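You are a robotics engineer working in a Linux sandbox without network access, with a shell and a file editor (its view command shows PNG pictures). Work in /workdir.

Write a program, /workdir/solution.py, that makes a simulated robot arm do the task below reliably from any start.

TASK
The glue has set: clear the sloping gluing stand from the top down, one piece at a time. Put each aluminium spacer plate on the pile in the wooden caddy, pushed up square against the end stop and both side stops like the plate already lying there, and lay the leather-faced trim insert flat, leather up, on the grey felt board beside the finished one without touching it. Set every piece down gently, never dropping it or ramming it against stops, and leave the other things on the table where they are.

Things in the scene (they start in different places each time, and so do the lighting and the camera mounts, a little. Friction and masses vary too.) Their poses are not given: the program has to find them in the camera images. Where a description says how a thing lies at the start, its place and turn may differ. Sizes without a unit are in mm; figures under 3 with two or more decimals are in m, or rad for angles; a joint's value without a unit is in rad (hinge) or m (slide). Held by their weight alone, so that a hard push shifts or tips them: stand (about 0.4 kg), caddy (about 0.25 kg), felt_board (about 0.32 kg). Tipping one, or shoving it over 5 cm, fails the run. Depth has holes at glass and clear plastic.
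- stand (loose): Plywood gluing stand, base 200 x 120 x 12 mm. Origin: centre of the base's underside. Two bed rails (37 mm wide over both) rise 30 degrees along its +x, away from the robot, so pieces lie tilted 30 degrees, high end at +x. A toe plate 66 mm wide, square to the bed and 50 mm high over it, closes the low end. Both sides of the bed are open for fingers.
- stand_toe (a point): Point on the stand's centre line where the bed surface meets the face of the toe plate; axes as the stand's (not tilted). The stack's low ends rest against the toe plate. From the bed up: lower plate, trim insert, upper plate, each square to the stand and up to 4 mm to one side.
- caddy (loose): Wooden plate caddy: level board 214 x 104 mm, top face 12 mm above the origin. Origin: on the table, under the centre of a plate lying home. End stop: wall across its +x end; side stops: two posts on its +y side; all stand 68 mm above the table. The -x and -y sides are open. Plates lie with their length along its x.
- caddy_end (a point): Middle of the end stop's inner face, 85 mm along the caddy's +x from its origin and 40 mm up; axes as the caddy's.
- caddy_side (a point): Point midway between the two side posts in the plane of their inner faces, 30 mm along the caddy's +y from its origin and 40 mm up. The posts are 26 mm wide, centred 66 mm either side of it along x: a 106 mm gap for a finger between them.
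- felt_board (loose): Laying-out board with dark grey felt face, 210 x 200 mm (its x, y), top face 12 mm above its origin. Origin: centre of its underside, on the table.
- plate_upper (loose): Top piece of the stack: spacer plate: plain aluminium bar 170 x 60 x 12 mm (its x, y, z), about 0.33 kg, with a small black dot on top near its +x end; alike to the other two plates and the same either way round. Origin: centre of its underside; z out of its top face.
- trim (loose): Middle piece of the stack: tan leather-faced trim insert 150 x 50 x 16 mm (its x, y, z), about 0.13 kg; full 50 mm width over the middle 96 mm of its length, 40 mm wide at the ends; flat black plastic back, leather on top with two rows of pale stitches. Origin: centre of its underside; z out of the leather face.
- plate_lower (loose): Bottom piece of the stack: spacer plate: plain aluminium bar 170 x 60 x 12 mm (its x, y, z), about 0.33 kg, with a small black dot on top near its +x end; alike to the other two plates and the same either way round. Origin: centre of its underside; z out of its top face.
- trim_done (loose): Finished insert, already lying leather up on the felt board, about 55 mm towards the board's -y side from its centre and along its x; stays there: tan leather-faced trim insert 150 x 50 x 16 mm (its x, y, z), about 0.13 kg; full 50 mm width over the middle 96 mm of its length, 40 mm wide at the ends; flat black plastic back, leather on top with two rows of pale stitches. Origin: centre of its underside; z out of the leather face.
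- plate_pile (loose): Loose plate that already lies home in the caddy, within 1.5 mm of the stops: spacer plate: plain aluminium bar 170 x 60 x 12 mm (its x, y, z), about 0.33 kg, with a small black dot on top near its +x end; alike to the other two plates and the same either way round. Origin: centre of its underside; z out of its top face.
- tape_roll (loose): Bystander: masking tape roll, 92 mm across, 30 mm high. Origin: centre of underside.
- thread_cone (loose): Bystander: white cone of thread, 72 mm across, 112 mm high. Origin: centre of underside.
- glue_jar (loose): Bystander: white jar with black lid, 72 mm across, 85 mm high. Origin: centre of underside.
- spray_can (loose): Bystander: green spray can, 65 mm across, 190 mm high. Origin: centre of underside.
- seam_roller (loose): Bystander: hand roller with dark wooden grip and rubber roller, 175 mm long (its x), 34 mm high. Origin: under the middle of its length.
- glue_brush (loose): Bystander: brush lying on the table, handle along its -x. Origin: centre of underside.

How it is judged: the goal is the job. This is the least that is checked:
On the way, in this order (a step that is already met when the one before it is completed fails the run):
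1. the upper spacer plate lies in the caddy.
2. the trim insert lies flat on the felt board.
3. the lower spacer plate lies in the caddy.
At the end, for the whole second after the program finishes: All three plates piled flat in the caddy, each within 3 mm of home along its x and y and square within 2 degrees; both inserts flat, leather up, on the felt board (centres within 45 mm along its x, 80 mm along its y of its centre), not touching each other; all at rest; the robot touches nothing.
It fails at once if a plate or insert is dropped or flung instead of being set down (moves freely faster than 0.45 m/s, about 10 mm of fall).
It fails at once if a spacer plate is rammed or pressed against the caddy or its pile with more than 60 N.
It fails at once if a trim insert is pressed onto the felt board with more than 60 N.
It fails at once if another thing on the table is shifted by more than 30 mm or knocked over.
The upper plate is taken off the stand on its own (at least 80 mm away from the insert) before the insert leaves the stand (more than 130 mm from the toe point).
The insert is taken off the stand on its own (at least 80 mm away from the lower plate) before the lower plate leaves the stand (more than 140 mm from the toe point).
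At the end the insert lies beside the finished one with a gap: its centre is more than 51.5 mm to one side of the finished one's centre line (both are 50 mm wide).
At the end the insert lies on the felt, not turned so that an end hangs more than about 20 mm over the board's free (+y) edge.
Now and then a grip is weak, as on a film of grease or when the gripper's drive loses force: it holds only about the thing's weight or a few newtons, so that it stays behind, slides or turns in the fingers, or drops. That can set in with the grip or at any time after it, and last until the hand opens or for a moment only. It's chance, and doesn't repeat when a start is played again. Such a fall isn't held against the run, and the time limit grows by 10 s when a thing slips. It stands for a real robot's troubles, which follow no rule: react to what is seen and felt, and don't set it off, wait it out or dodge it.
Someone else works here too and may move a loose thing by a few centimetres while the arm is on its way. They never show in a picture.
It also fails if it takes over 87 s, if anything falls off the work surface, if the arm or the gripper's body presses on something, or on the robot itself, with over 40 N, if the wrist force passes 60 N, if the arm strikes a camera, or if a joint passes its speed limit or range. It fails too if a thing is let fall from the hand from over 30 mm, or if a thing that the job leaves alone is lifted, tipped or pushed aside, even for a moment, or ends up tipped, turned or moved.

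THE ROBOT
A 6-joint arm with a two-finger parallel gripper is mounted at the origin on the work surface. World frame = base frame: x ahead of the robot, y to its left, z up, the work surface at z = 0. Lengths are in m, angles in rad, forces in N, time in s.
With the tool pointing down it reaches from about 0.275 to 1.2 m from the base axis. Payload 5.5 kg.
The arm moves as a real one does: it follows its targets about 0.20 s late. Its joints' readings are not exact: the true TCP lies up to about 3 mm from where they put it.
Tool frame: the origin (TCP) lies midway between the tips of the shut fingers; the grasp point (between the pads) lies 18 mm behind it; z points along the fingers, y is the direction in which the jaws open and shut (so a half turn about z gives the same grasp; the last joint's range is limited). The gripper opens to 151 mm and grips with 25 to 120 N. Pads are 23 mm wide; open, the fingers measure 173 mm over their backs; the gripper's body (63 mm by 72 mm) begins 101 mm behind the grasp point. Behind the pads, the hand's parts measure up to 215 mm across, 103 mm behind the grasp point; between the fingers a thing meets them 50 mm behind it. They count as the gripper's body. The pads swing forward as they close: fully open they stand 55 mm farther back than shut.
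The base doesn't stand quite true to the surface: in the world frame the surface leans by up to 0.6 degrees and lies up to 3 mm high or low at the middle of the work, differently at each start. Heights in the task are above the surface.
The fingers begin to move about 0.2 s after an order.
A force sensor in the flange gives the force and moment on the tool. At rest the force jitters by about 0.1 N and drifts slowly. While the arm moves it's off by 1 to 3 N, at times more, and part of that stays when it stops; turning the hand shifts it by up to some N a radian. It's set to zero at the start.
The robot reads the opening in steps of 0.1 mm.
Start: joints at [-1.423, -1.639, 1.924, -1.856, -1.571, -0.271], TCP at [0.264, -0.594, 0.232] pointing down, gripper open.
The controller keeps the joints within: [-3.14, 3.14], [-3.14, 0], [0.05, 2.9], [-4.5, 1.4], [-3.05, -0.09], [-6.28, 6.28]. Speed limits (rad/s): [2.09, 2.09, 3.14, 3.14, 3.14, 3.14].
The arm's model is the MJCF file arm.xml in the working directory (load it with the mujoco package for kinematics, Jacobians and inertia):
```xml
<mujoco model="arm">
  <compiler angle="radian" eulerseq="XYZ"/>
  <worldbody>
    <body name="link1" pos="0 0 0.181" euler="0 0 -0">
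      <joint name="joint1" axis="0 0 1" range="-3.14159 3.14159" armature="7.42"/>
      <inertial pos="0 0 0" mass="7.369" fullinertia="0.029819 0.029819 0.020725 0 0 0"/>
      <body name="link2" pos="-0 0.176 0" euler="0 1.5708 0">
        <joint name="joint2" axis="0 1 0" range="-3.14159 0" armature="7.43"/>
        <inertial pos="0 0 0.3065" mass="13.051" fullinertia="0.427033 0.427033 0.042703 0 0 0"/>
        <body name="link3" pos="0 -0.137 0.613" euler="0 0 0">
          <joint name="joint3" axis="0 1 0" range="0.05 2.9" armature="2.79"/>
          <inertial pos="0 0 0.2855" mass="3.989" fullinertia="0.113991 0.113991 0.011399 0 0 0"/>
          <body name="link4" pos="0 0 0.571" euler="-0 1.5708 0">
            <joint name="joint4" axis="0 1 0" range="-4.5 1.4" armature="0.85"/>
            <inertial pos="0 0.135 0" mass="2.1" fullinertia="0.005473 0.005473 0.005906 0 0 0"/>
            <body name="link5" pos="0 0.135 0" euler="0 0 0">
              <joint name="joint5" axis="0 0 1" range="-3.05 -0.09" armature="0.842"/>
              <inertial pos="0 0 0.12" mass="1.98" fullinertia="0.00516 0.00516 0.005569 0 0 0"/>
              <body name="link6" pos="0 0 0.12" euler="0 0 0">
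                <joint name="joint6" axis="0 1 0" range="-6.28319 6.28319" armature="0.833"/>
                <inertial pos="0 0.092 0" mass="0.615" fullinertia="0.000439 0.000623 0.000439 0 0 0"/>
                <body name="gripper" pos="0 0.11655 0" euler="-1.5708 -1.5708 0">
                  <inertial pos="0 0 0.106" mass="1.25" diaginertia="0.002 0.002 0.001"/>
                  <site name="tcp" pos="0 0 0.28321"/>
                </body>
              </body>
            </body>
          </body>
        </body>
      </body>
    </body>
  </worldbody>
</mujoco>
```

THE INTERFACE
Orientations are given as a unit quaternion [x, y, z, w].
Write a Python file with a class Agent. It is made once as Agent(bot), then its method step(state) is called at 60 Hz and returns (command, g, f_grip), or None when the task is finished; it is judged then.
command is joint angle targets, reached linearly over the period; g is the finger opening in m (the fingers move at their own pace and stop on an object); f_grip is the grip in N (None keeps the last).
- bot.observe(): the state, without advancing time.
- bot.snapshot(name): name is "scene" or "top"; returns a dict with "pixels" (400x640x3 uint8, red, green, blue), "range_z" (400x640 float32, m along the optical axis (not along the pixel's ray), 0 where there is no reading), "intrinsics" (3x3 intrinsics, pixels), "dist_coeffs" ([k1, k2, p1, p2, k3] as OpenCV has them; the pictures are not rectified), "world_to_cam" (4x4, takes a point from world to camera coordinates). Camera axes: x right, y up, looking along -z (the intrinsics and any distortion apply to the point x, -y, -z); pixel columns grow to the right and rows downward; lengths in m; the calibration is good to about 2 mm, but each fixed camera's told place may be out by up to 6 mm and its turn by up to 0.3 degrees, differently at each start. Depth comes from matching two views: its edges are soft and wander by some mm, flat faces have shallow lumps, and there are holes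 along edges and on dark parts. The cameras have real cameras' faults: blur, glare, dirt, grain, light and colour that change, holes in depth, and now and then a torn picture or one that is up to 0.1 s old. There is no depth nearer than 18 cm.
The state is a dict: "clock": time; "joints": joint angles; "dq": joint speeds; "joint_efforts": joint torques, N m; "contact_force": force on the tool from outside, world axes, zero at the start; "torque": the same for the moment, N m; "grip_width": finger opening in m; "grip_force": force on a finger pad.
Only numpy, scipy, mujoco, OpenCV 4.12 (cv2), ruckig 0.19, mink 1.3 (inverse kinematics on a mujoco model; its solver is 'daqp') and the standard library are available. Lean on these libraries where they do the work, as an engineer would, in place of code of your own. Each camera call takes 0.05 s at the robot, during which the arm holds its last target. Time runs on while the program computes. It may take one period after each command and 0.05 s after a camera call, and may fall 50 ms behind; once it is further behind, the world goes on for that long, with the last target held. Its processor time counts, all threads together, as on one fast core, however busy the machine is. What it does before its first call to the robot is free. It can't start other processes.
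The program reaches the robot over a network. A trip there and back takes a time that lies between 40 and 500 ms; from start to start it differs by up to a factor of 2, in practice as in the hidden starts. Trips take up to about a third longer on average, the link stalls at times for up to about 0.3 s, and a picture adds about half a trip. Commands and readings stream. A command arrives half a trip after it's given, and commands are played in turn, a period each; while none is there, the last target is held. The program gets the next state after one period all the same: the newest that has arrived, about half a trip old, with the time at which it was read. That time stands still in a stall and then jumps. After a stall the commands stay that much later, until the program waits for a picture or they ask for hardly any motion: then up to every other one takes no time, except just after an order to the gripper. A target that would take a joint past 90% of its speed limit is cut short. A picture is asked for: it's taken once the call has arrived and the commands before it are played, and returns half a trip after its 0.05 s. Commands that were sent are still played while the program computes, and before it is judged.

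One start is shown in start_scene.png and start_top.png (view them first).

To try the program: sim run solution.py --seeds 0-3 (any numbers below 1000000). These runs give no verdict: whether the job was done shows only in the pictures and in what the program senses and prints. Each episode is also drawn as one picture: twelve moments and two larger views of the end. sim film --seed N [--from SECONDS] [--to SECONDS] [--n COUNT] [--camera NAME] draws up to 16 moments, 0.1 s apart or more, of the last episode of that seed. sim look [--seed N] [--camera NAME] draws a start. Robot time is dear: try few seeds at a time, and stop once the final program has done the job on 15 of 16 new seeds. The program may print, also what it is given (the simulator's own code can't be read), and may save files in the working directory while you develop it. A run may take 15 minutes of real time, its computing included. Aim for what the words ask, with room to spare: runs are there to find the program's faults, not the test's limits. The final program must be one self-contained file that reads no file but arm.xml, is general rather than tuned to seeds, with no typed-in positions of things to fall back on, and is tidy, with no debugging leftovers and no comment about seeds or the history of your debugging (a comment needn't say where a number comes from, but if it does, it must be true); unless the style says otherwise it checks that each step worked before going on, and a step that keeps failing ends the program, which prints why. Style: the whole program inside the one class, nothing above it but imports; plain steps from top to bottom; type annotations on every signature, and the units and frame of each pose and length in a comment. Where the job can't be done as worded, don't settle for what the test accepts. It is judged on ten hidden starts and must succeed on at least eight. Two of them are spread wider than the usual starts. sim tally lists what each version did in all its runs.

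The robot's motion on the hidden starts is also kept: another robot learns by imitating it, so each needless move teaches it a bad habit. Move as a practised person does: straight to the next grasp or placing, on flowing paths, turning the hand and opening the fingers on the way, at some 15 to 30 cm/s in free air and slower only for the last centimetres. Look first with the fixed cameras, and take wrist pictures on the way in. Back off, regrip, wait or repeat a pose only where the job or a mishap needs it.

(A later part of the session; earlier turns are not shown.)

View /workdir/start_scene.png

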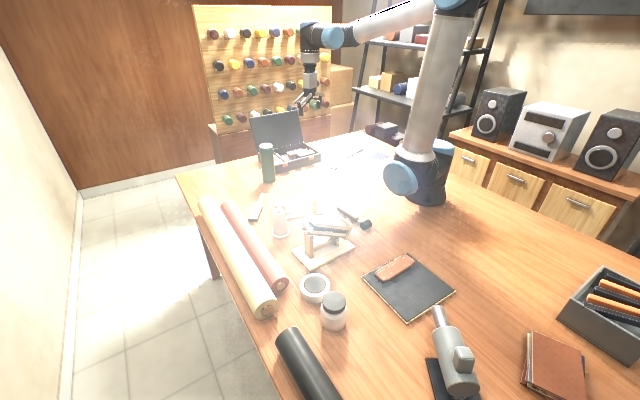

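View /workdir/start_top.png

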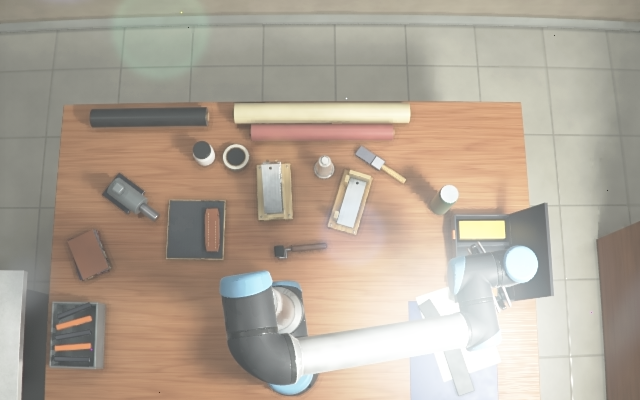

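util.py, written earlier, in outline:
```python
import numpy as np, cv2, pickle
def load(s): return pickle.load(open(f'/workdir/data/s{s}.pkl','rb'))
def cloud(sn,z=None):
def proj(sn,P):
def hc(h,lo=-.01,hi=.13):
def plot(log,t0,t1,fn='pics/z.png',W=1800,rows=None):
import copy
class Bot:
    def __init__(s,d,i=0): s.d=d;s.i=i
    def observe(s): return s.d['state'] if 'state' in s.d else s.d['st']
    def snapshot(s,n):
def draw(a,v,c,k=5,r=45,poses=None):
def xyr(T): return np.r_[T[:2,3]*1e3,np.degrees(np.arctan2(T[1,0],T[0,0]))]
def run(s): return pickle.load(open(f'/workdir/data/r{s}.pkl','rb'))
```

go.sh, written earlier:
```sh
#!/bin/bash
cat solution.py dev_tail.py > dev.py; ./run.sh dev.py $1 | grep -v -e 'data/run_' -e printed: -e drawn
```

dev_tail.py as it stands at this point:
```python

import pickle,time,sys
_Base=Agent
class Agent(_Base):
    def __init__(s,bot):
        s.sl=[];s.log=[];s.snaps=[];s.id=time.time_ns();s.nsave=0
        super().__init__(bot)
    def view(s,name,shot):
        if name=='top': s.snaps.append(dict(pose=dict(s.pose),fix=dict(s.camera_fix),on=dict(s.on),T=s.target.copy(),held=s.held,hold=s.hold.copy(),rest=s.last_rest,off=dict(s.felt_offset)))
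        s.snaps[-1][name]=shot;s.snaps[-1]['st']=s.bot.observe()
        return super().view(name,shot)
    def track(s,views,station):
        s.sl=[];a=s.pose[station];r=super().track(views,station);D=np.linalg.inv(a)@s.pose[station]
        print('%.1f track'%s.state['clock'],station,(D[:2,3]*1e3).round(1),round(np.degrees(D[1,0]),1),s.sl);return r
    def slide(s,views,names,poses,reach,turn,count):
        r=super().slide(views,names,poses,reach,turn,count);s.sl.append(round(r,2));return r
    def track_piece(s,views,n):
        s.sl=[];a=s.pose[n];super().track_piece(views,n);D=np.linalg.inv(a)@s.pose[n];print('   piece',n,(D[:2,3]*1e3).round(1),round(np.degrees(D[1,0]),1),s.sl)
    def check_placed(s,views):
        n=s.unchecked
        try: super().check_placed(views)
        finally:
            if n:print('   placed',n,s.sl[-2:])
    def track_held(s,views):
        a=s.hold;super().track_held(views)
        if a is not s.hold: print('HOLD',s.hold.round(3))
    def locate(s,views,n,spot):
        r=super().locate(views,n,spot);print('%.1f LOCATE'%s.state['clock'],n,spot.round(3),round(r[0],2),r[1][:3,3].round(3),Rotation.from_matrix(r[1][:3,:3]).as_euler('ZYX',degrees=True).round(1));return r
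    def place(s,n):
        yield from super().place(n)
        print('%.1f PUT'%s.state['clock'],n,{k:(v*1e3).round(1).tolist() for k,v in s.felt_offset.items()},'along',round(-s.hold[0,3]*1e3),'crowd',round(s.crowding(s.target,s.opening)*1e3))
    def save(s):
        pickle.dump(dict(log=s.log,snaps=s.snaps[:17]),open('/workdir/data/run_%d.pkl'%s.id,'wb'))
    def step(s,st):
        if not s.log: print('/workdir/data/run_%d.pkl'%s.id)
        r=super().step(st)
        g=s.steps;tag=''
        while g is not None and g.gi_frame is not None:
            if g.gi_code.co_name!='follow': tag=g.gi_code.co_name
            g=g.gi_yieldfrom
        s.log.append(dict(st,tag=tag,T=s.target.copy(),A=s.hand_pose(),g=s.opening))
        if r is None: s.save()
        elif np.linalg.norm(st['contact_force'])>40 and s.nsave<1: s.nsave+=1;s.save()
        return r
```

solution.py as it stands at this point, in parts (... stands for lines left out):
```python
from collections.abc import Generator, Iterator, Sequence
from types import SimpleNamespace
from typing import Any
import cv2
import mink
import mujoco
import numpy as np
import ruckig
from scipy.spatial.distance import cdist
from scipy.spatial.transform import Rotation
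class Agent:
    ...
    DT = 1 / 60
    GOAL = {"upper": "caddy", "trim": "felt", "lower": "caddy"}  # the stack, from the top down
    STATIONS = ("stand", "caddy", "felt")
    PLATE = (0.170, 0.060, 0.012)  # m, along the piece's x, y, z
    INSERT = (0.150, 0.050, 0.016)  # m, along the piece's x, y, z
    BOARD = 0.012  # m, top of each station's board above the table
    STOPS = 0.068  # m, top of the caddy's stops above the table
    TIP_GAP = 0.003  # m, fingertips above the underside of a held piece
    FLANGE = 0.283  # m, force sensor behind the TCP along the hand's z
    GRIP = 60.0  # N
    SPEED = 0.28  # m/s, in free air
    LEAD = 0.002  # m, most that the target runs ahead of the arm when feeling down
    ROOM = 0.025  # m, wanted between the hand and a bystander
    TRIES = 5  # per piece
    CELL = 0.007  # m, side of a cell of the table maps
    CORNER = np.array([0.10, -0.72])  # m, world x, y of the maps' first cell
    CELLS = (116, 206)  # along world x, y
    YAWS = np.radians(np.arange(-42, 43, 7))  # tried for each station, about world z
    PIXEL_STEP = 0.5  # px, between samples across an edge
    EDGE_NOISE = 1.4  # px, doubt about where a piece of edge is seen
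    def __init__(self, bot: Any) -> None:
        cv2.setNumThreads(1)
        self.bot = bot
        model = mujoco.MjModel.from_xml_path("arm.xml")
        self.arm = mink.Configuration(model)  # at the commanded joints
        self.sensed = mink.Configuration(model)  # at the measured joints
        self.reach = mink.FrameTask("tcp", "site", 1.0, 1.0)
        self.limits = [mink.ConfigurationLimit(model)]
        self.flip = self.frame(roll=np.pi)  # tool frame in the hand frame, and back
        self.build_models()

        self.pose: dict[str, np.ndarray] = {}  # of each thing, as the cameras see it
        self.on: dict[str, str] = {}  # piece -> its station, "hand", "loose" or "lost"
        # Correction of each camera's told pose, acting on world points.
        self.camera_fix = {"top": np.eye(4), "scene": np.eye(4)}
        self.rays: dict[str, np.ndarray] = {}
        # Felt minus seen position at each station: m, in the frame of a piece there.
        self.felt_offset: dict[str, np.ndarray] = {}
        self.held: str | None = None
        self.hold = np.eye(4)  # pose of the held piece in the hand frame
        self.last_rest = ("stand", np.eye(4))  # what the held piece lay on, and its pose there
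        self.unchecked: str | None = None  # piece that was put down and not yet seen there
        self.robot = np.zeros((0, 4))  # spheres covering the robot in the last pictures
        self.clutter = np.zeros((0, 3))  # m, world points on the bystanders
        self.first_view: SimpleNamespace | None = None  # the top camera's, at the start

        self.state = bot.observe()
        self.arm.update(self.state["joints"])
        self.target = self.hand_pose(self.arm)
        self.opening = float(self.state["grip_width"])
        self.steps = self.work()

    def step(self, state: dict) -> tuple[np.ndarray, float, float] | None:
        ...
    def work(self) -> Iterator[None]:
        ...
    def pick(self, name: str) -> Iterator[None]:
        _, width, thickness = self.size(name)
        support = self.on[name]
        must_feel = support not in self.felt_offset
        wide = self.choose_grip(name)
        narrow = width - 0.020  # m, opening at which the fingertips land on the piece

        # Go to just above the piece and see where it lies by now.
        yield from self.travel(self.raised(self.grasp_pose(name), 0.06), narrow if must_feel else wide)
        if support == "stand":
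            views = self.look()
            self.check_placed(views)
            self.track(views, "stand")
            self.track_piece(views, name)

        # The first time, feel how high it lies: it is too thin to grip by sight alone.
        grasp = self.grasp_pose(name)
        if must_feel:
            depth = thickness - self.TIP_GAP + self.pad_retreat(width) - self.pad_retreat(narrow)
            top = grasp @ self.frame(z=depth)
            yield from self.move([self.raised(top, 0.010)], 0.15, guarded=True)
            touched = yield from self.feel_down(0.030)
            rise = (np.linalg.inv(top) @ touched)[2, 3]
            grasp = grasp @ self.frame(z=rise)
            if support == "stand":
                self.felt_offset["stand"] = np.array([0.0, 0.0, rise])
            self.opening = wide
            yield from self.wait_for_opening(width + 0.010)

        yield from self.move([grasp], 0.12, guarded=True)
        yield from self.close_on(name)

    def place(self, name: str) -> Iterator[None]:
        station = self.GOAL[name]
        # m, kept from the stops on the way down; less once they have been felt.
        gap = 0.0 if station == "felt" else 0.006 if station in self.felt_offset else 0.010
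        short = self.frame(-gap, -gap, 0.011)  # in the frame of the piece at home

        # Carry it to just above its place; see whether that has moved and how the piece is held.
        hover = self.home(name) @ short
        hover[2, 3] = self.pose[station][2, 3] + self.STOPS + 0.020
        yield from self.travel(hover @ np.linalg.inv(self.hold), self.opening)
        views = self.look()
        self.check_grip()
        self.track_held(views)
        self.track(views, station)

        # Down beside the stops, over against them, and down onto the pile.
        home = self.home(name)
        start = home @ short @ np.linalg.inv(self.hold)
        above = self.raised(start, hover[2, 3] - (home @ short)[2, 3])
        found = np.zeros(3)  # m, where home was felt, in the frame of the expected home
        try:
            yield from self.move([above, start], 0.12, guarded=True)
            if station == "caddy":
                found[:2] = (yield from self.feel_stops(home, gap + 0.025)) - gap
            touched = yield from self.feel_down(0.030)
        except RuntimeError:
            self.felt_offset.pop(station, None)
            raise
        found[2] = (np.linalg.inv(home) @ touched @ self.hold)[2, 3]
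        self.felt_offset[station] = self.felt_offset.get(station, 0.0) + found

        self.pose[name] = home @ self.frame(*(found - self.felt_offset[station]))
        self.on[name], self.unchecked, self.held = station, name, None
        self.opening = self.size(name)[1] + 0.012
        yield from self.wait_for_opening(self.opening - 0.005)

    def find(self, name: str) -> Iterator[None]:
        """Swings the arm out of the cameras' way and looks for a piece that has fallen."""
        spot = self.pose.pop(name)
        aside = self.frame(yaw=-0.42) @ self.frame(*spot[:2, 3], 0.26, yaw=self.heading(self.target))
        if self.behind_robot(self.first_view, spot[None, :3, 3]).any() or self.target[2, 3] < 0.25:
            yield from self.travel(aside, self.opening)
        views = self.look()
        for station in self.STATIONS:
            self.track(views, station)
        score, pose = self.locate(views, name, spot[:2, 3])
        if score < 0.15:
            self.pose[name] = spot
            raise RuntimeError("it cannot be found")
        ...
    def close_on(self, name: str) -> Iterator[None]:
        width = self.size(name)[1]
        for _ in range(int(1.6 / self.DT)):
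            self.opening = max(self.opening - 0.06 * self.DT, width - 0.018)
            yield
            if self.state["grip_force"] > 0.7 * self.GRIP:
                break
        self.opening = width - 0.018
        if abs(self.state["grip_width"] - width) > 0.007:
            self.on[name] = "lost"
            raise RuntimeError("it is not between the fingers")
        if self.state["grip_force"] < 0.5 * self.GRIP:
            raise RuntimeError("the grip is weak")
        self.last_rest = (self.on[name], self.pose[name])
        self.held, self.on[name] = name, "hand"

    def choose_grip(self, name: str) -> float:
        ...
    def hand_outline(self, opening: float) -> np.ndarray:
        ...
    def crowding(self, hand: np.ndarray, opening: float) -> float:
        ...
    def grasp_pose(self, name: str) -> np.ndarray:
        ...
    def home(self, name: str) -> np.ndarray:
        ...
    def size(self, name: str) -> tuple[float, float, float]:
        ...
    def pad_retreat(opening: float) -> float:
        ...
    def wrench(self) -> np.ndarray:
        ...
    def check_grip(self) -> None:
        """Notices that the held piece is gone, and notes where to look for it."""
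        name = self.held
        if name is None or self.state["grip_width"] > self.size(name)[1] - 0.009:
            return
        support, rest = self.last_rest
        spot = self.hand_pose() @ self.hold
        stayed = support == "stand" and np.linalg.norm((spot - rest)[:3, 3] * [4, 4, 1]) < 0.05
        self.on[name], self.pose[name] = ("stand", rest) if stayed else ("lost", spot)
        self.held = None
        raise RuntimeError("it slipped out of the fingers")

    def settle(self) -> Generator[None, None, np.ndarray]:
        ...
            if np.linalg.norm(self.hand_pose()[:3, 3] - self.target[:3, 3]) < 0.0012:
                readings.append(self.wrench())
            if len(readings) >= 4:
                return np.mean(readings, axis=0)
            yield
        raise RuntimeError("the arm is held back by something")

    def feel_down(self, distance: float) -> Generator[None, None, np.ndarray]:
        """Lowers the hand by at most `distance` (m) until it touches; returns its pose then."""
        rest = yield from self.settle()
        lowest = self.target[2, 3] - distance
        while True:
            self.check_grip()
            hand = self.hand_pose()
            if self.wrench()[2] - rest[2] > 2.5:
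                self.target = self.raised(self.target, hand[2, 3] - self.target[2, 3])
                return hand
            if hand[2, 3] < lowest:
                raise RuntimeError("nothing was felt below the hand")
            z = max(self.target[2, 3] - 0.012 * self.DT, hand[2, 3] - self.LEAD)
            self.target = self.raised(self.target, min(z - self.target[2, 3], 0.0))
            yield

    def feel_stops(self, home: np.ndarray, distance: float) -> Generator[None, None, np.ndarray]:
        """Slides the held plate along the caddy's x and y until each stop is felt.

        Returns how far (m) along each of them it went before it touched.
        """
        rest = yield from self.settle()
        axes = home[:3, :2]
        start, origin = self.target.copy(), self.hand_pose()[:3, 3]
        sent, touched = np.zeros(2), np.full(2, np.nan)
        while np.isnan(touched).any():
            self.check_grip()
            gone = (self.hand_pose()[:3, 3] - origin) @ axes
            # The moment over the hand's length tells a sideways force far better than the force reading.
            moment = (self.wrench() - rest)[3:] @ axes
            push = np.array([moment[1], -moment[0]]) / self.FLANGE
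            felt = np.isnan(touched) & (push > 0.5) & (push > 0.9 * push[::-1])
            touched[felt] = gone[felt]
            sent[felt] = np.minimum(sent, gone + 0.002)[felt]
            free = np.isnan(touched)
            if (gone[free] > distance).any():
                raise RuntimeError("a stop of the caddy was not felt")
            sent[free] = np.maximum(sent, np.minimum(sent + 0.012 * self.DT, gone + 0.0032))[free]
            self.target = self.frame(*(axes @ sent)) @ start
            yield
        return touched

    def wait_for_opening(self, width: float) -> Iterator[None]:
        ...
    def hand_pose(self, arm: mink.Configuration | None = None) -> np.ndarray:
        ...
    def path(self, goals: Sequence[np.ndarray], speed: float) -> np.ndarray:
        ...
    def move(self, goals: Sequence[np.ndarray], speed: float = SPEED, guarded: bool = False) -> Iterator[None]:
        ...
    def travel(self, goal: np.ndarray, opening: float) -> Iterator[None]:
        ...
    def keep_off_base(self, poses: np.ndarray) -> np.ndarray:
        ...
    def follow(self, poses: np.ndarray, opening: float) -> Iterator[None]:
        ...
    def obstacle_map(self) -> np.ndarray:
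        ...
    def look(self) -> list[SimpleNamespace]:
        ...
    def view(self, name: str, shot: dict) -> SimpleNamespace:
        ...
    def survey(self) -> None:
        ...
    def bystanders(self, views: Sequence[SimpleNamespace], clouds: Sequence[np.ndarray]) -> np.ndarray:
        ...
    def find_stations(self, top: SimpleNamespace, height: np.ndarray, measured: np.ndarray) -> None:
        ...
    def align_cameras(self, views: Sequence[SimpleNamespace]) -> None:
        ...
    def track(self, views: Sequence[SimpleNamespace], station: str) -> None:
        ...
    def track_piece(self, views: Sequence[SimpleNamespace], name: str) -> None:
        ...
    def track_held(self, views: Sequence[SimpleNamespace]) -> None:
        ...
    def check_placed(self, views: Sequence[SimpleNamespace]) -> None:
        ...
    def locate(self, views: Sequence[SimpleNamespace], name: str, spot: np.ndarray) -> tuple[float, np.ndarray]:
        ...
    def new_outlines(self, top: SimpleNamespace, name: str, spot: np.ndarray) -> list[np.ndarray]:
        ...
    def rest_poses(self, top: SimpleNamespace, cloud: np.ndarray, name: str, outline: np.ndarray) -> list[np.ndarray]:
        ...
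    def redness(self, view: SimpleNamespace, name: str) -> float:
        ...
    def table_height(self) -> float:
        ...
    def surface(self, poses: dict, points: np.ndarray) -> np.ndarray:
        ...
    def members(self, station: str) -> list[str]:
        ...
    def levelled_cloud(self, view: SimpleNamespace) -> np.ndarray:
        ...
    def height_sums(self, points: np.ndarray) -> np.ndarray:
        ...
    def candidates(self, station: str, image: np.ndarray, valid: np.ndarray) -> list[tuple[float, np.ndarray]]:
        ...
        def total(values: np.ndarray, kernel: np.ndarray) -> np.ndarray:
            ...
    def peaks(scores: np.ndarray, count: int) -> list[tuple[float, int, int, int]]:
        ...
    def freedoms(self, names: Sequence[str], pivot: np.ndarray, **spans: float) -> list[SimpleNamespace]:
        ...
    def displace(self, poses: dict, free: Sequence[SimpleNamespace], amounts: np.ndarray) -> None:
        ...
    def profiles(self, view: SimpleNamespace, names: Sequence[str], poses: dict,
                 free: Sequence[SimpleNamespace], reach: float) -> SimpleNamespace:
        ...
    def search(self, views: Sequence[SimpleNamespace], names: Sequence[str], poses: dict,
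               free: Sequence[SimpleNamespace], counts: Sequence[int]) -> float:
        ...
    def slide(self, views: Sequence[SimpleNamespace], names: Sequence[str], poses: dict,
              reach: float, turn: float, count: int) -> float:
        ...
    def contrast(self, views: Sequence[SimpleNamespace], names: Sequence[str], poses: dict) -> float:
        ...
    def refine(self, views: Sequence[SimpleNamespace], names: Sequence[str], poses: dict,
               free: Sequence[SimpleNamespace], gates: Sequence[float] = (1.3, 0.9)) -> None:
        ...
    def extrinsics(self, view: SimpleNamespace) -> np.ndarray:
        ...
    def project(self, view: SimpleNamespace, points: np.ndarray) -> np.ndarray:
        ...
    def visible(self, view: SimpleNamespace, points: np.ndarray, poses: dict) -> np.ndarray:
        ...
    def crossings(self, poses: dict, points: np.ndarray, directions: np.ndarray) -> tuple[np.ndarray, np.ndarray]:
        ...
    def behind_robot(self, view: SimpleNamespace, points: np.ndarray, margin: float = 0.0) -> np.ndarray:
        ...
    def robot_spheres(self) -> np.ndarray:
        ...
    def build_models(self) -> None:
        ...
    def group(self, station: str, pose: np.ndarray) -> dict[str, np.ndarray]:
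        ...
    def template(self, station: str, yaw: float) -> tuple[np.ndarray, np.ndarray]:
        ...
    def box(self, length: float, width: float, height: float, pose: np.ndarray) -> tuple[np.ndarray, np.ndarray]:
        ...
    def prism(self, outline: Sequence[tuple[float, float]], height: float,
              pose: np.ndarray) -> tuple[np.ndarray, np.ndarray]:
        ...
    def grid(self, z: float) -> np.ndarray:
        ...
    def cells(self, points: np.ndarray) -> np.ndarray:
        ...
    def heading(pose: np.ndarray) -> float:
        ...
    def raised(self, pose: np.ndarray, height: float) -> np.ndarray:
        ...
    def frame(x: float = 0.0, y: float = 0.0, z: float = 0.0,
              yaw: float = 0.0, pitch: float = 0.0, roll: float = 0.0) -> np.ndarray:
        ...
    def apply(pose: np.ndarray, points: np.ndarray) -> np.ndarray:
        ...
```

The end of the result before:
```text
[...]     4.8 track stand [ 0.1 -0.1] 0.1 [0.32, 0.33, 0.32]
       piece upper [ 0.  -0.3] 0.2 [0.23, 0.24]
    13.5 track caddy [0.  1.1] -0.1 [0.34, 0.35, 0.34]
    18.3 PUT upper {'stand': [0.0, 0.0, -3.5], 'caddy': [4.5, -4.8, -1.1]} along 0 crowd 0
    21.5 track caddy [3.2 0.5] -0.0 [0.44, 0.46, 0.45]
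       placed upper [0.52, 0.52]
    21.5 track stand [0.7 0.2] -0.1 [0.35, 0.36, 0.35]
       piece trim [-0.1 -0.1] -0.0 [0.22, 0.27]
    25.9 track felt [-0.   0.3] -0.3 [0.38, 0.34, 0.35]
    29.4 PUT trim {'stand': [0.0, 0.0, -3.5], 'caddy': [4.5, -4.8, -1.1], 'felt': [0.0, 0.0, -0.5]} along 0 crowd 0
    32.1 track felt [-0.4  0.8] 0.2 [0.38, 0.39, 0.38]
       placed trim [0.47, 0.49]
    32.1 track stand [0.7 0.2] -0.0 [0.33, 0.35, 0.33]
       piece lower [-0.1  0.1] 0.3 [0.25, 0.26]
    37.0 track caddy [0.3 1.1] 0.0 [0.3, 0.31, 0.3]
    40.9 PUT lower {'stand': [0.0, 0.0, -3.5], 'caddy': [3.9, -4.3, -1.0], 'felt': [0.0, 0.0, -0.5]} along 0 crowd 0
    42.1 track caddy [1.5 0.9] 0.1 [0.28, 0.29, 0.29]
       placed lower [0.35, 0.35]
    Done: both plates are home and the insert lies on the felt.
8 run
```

```bash
cd /workdir; python - <<'E'
from util import *
ims=[]
for s,t in((11,14.5),(14,42.1),(5,35.5)):
    plot(run(s)['log'],t-3.6,t+.3,W=620);ims.append(cv2.imread('pics/z.png'))
cv2.imwrite('pics/z.png',np.hstack(ims))
E
```

View /workdir/pics/z.png

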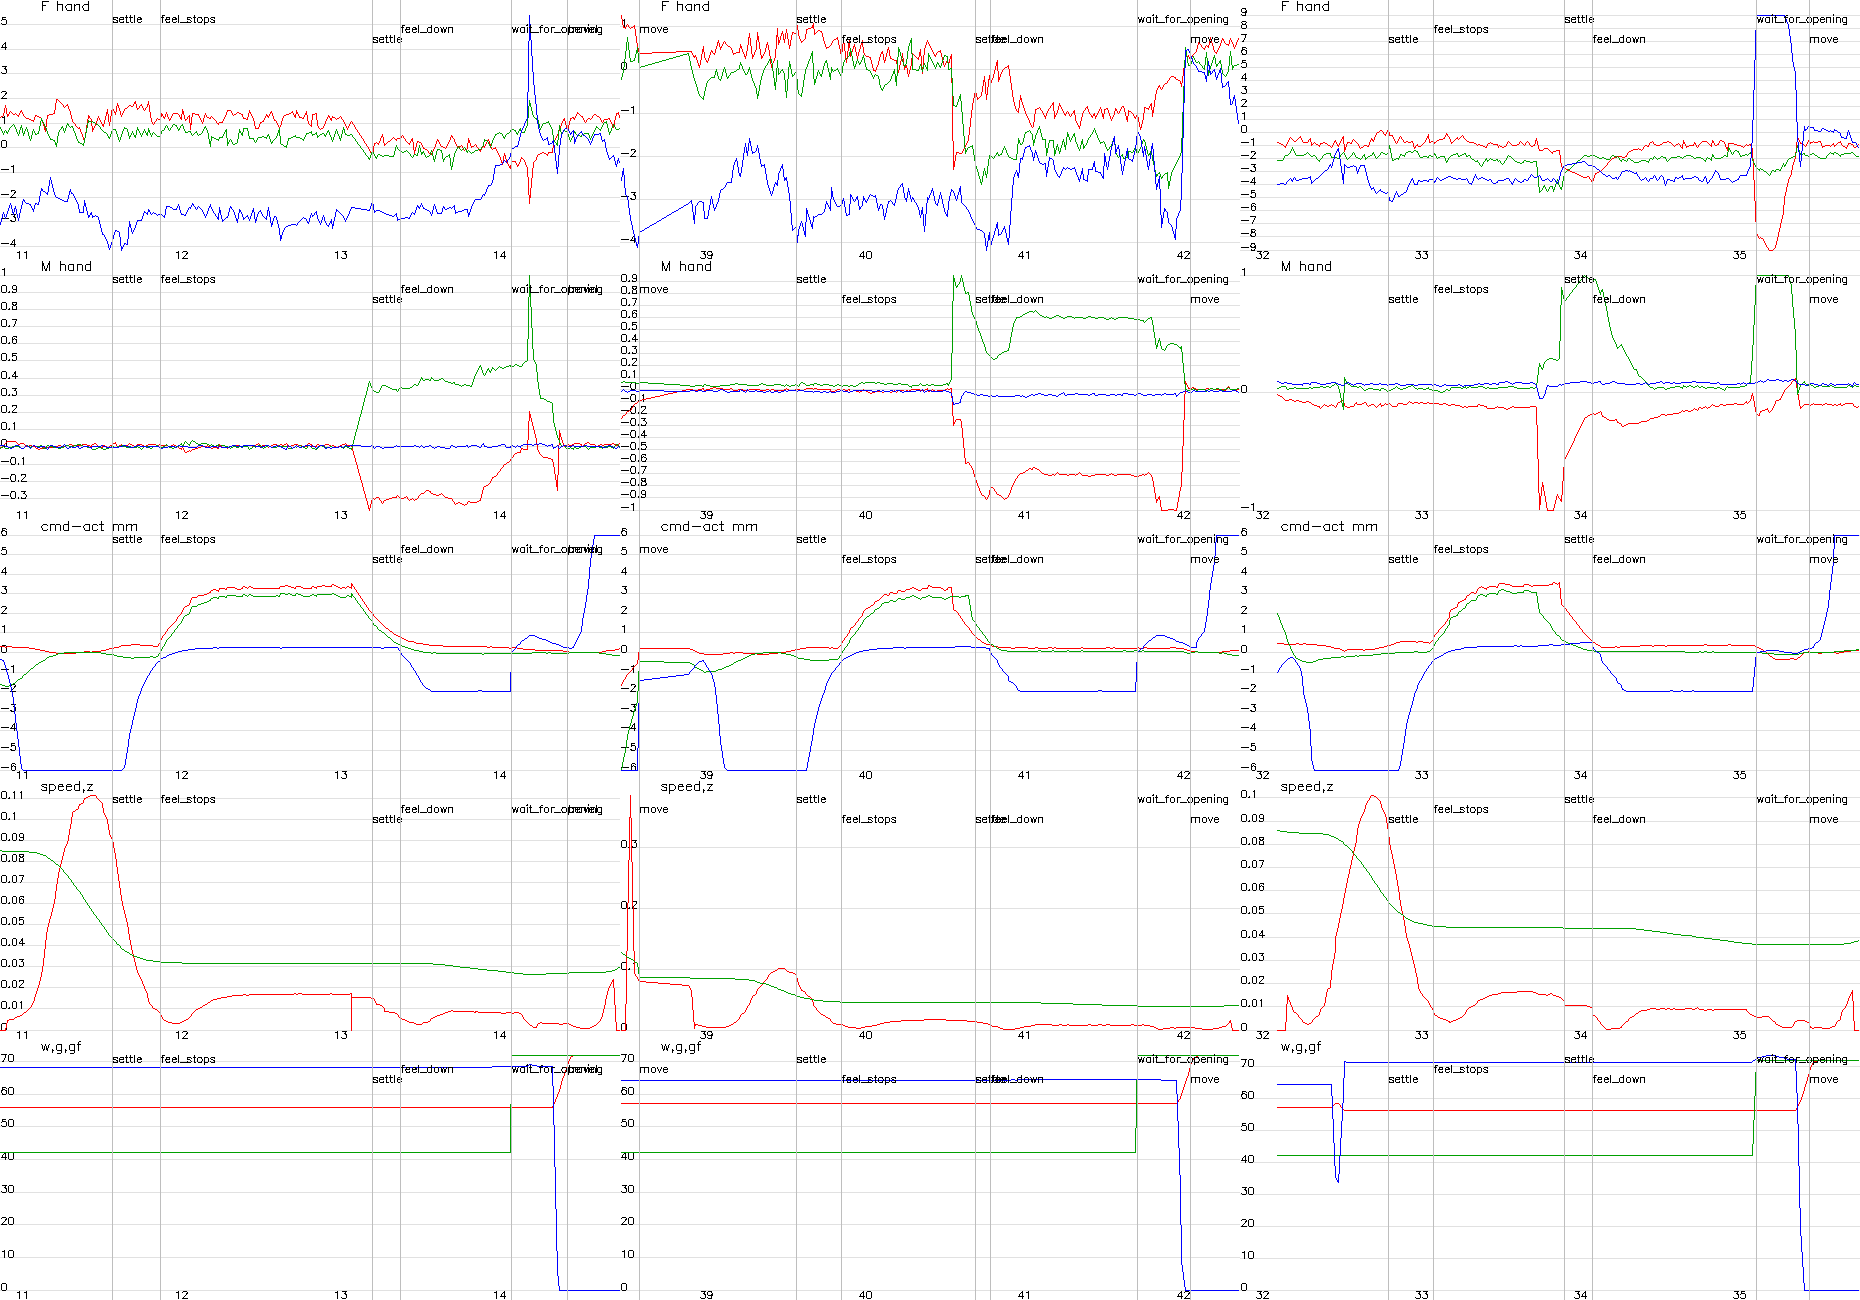

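```bash
cd /workdir; python - <<'E'
s=open('solution.py').read()
def rep(a,b):
    global s
    assert s.count(a)==1,(s.count(a),a);s=s.replace(a,b)
def between(a,b,new):
    global s
    i=s.index(a);j=s.index(b,i);s=s[:i]+new+s[j:]
between("    def place(","    def find(",'''    def place(self, name: str) -> Iterator[None]:
        station = self.GOAL[name]
        # m, kept from the stops on the way down; less once they have been felt.
        gap = 0.0 if station == "felt" else 0.006 if station in self.felt_offset else 0.010

        # Carry it to just above its place; see whether that has moved and how the piece is held.
        hover_z = self.pose[station][2, 3] + self.STOPS + 0.022  # m, of the piece's underside
        hover = self.home(name) @ self.frame(-gap, -gap)
        hover[2, 3] = hover_z
        yield from self.travel(hover @ np.linalg.inv(self.hold), self.opening)
        views = self.look()
        self.check_grip()
        self.track_held(views)
        self.track(views, station)
        hanging = self.wrench()[2]

        # Down beside the stops, over against them, and down onto the pile.
        home = self.home(name)
        slid = abs(self.state["grip_width"] - self.grip_width) > 0.0005  # then it hangs lower than it was gripped
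        start = home @ self.frame(-gap, -gap, 0.018 if slid else 0.011)
        goals = [self.raised(start, hover_z - start[2, 3]), start]
        found = np.zeros(3)  # m, where home was felt, in the frame of the expected home
        try:
            yield from self.move([goal @ np.linalg.inv(self.hold) for goal in goals], 0.15, guarded=True)
            rest = yield from self.settle()
            if station == "caddy":
                if rest[2] - hanging > 2.0:  # it already touches the pile, and would drag on it
                    yield from self.move([self.raised(self.target, 0.008)])
                    rest = yield from self.settle()
                found[:2] = (yield from self.feel_stops(home, rest, gap + 0.025)) - gap
            touched = yield from self.feel_down(min(rest[2], hanging + 1.0) + 7.0, 0.035)
        except RuntimeError:
            self.felt_offset.pop(station, None)
            raise
        found[2] = (np.linalg.inv(home) @ touched @ self.hold)[2, 3]
        expected = self.felt_offset.get(station, np.zeros(3))
        self.felt_offset[station] = expected + found * [1, 1, not slid]

        self.pose[name] = home @ self.frame(*-expected)
        self.on[name], self.unchecked, self.held = station, name, None
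        self.opening = self.size(name)[1] + 0.012
        yield from self.wait_for_opening(self.opening - 0.005)

''')
rep("            touched = yield from self.feel_down(0.030)\n            rise","            rest = yield from self.settle()\n            touched = yield from self.feel_down(rest[2] + 2.5, 0.030)\n            rise")
between("    def feel_down(","        lowest =",'''    def feel_down(self, force: float, distance: float) -> Generator[None, None, np.ndarray]:
        """Lowers the hand, by at most `distance` (m), until the upward force passes `force` (N).

        Returns the hand's pose then. The short lead bounds the force even when the link stalls.
        """
''')
rep("self.wrench()[2] - rest[2] > 2.5:","self.wrench()[2] > force:")
rep("def feel_stops(self, home: np.ndarray, distance","def feel_stops(self, home: np.ndarray, rest: np.ndarray, distance")
rep("        rest = yield from self.settle()\n        axes","        axes")
rep("gone + 0.002)","gone + 0.0016)")
rep("        self.last_rest = (self.on[name], self.pose[name])\n","        self.last_rest = (self.on[name], self.pose[name])\n        self.grip_width = None\n")
rep('''        name = self.held
        if name is None or''','''        name = self.held
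        if name is None or''')
rep("        self.grip_width = None\n","")
rep('''            if self.state["grip_force"] > 0.7 * self.GRIP:
                break
''','''            if self.state["grip_force"] > 0.97 * self.GRIP:
                break
''')
rep("        self.held, self.on[name] = name, \"hand\"\n","        self.held, self.on[name], self.grip_width = name, \"hand\", self.state[\"grip_width\"]\n")
rep("        self.last_rest = (\"stand\"","        self.grip_width = 0.0  # m, as read when the held piece was gripped\n        self.last_rest = (\"stand\"")
open('solution.py','w').write(s)
s=open('dev_tail.py').read()
s=s.replace("    def save(","""    def work(s):
        yield from super().work()
        if FINAL:
            yield from s.travel(s.frame(yaw=-.6)@s.frame(*s.target[:2,3],.26),s.opening);s.look()
    def save(""").replace("_Base=Agent","_Base=Agent;FINAL=True").replace("s.snaps[:17]","s.snaps[:15]+s.snaps[15:][-2:]").replace("'along',","'dw',round((s.gw-s.grip_width)*1e3,1),'along',").replace("        r=super().step(st)\n","        if st['grip_force']>55: s.gw=st['grip_width'] if s.held else s.__dict__.get('gw',0)\n        r=super().step(st)\n")
open('dev_tail.py','w').write(s)
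E
cat > fin.py <<'E'
from util import *;from solution import Agent
import sys
np.set_printoptions(precision=1,suppress=True,linewidth=200);ims=[];ov=[]
for s in map(int,sys.argv[1:]):
    d=run(s);a,vs=restore(Agent,d['snaps'][-1])
    a.track(vs,'caddy');a.refine(vs,['caddy'],a.pose,a.freedoms(['caddy'],a.pose['caddy'],x=.004,y=.004,yaw=.02));a.refine(vs,['lower'],a.pose,a.freedoms(['lower'],a.pose['lower'],x=.004,y=.004,yaw=.03),(1.5,1.2,1))
    print(s,xyr(np.linalg.inv(a.pose['caddy'])@a.pose['lower']))
    c=a.pose['caddy'][:3,3]+[0,0,.03];e={'stand':a.pose['stand']}
    ims.append(np.vstack([draw(a,vs[0],c,6,38,e),draw(a,vs[1],c,6,38,e),draw(a,vs[0],a.pose['felt'][:3,3],6,38,e)]))
    A,B=[d['snaps'][i]['top']['pixels'][110:300,130:500].mean(2) for i in(0,-1)];ov.append(np.dstack([A/A.mean(),B/B.mean(),B/B.mean()])*120)
cv2.imwrite('pics/z.png',np.hstack(ims));cv2.imwrite('pics/z2.png',np.hstack(ov).clip(0,255))
E
export OPENBLAS_NUM_THREADS=1; ./go.sh 16-19 > o.txt; grep -v -e 'track' -e '  piece' o.txt; python fin.py 16 17 18 19
```

View /workdir/pics/z.png

View /workdir/pics/z2.png

```text
seed 16: ran (38.17 s, 0.7 s of it while the program computed)
  peaks (forces smoothed over 0.04 s; joint_speed as a share of its limit): {'wrist_N': 19.88, 'joint_speed': 0.35}
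    13.7 PUT upper {'stand': [0.0, 0.0, 2.0], 'caddy': [-1.4, 0.9, 3.5]} dw -0.1 along 0 crowd 0
       placed upper [0.55, 0.55]
    22.9 PUT trim {'stand': [0.0, 0.0, 2.0], 'caddy': [-1.4, 0.9, 3.5], 'felt': [0.0, 0.0, 4.8]} dw -0.1 along 0 crowd 0
       placed trim [0.47, 0.49]
    33.2 PUT lower {'stand': [0.0, 0.0, 2.0], 'caddy': [-1.4, 0.6, 3.2], 'felt': [0.0, 0.0, 4.8]} dw -0.1 along 0 crowd 0
       placed lower [0.32, 0.31]
    Done: both plates are home and the insert lies on the felt.
seed 17: ran (37.8 s, 0.75 s of it while the program computed)
  peaks (forces smoothed over 0.04 s; joint_speed as a share of its limit): {'wrist_N': 17.36, 'joint_speed': 0.34}
    14.3 PUT upper {'stand': [0.0, 0.0, -0.3], 'caddy': [-1.2, -2.8, 1.3]} dw -0.2 along 0 crowd 0
       placed upper [0.55, 0.56]
    22.9 PUT trim {'stand': [0.0, 0.0, -0.3], 'caddy': [-1.2, -2.8, 1.3], 'felt': [0.0, 0.0, 3.8]} dw -0.1 along 0 crowd 0
       placed trim [0.42, 0.42]
    33.0 PUT lower {'stand': [0.0, 0.0, -0.3], 'caddy': [-1.0, -1.6, 0.9], 'felt': [0.0, 0.0, 3.8]} dw -0.1 along 0 crowd 0
       placed lower [0.34, 0.34]
    Done: both plates are home and the insert lies on the felt.
seed 18: ran (39.12 s, 0.72 s of it while the program computed)
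  peaks (forces smoothed over 0.04 s; joint_speed as a share of its limit): {'wrist_N': 19.42, 'joint_speed': 0.34}
    14.7 PUT upper {'stand': [0.0, 0.0, 0.9], 'caddy': [-0.1, -5.9, 3.1]} dw -0.2 along 0 crowd 0
       placed upper [0.36, 0.35]
    23.7 PUT trim {'stand': [0.0, 0.0, 0.9], 'caddy': [-0.1, -5.9, 3.1], 'felt': [0.0, 0.0, 4.2]} dw -0.1 along 0 crowd 0
       placed trim [0.34, 0.36]
    34.2 PUT lower {'stand': [0.0, 0.0, 0.9], 'caddy': [0.0, -3.3, 3.0], 'felt': [0.0, 0.0, 4.2]} dw -0.2 along 0 crowd 0
       placed lower [0.38, 0.36]
    Done: both plates are home and the insert lies on the felt.
seed 19: ran (44.45 s, 0.73 s of it while the program computed)
  peaks (forces smoothed over 0.04 s; joint_speed as a share of its limit): {'wrist_N': 25.34, 'joint_speed': 0.52}
    17.5 PUT upper {'stand': [0.0, 0.0, -2.3], 'caddy': [-1.0, -6.9, -0.5]} dw -0.1 along 0 crowd 0
       placed upper [0.5, 0.54]
    28.6 PUT trim {'stand': [0.0, 0.0, -2.3], 'caddy': [-1.0, -6.9, -0.5], 'felt': [0.0, 0.0, 0.5]} dw -0.1 along 0 crowd 0
       placed trim [0.49, 0.47]
    39.8 PUT lower {'stand': [0.0, 0.0, -2.3], 'caddy': [-1.1, -5.5, -0.7], 'felt': [0.0, 0.0, 0.5]} dw -0.2 along 0 crowd 0
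       placed lower [0.28, 0.25]
    Done: both plates are home and the insert lies on the felt.
4 run

16 [-0.6 -0.   0.1]
17 [-0.5  0.1 -0. ]
18 [-1.   0.6 -0.2]
19 [ 0.7  0.1 -0.1]
[ WARN:0@1.538] global loadsave.cpp:1063 imwrite_ Unsupported depth image for selected encoder is fallbacked to CV_8U.
```

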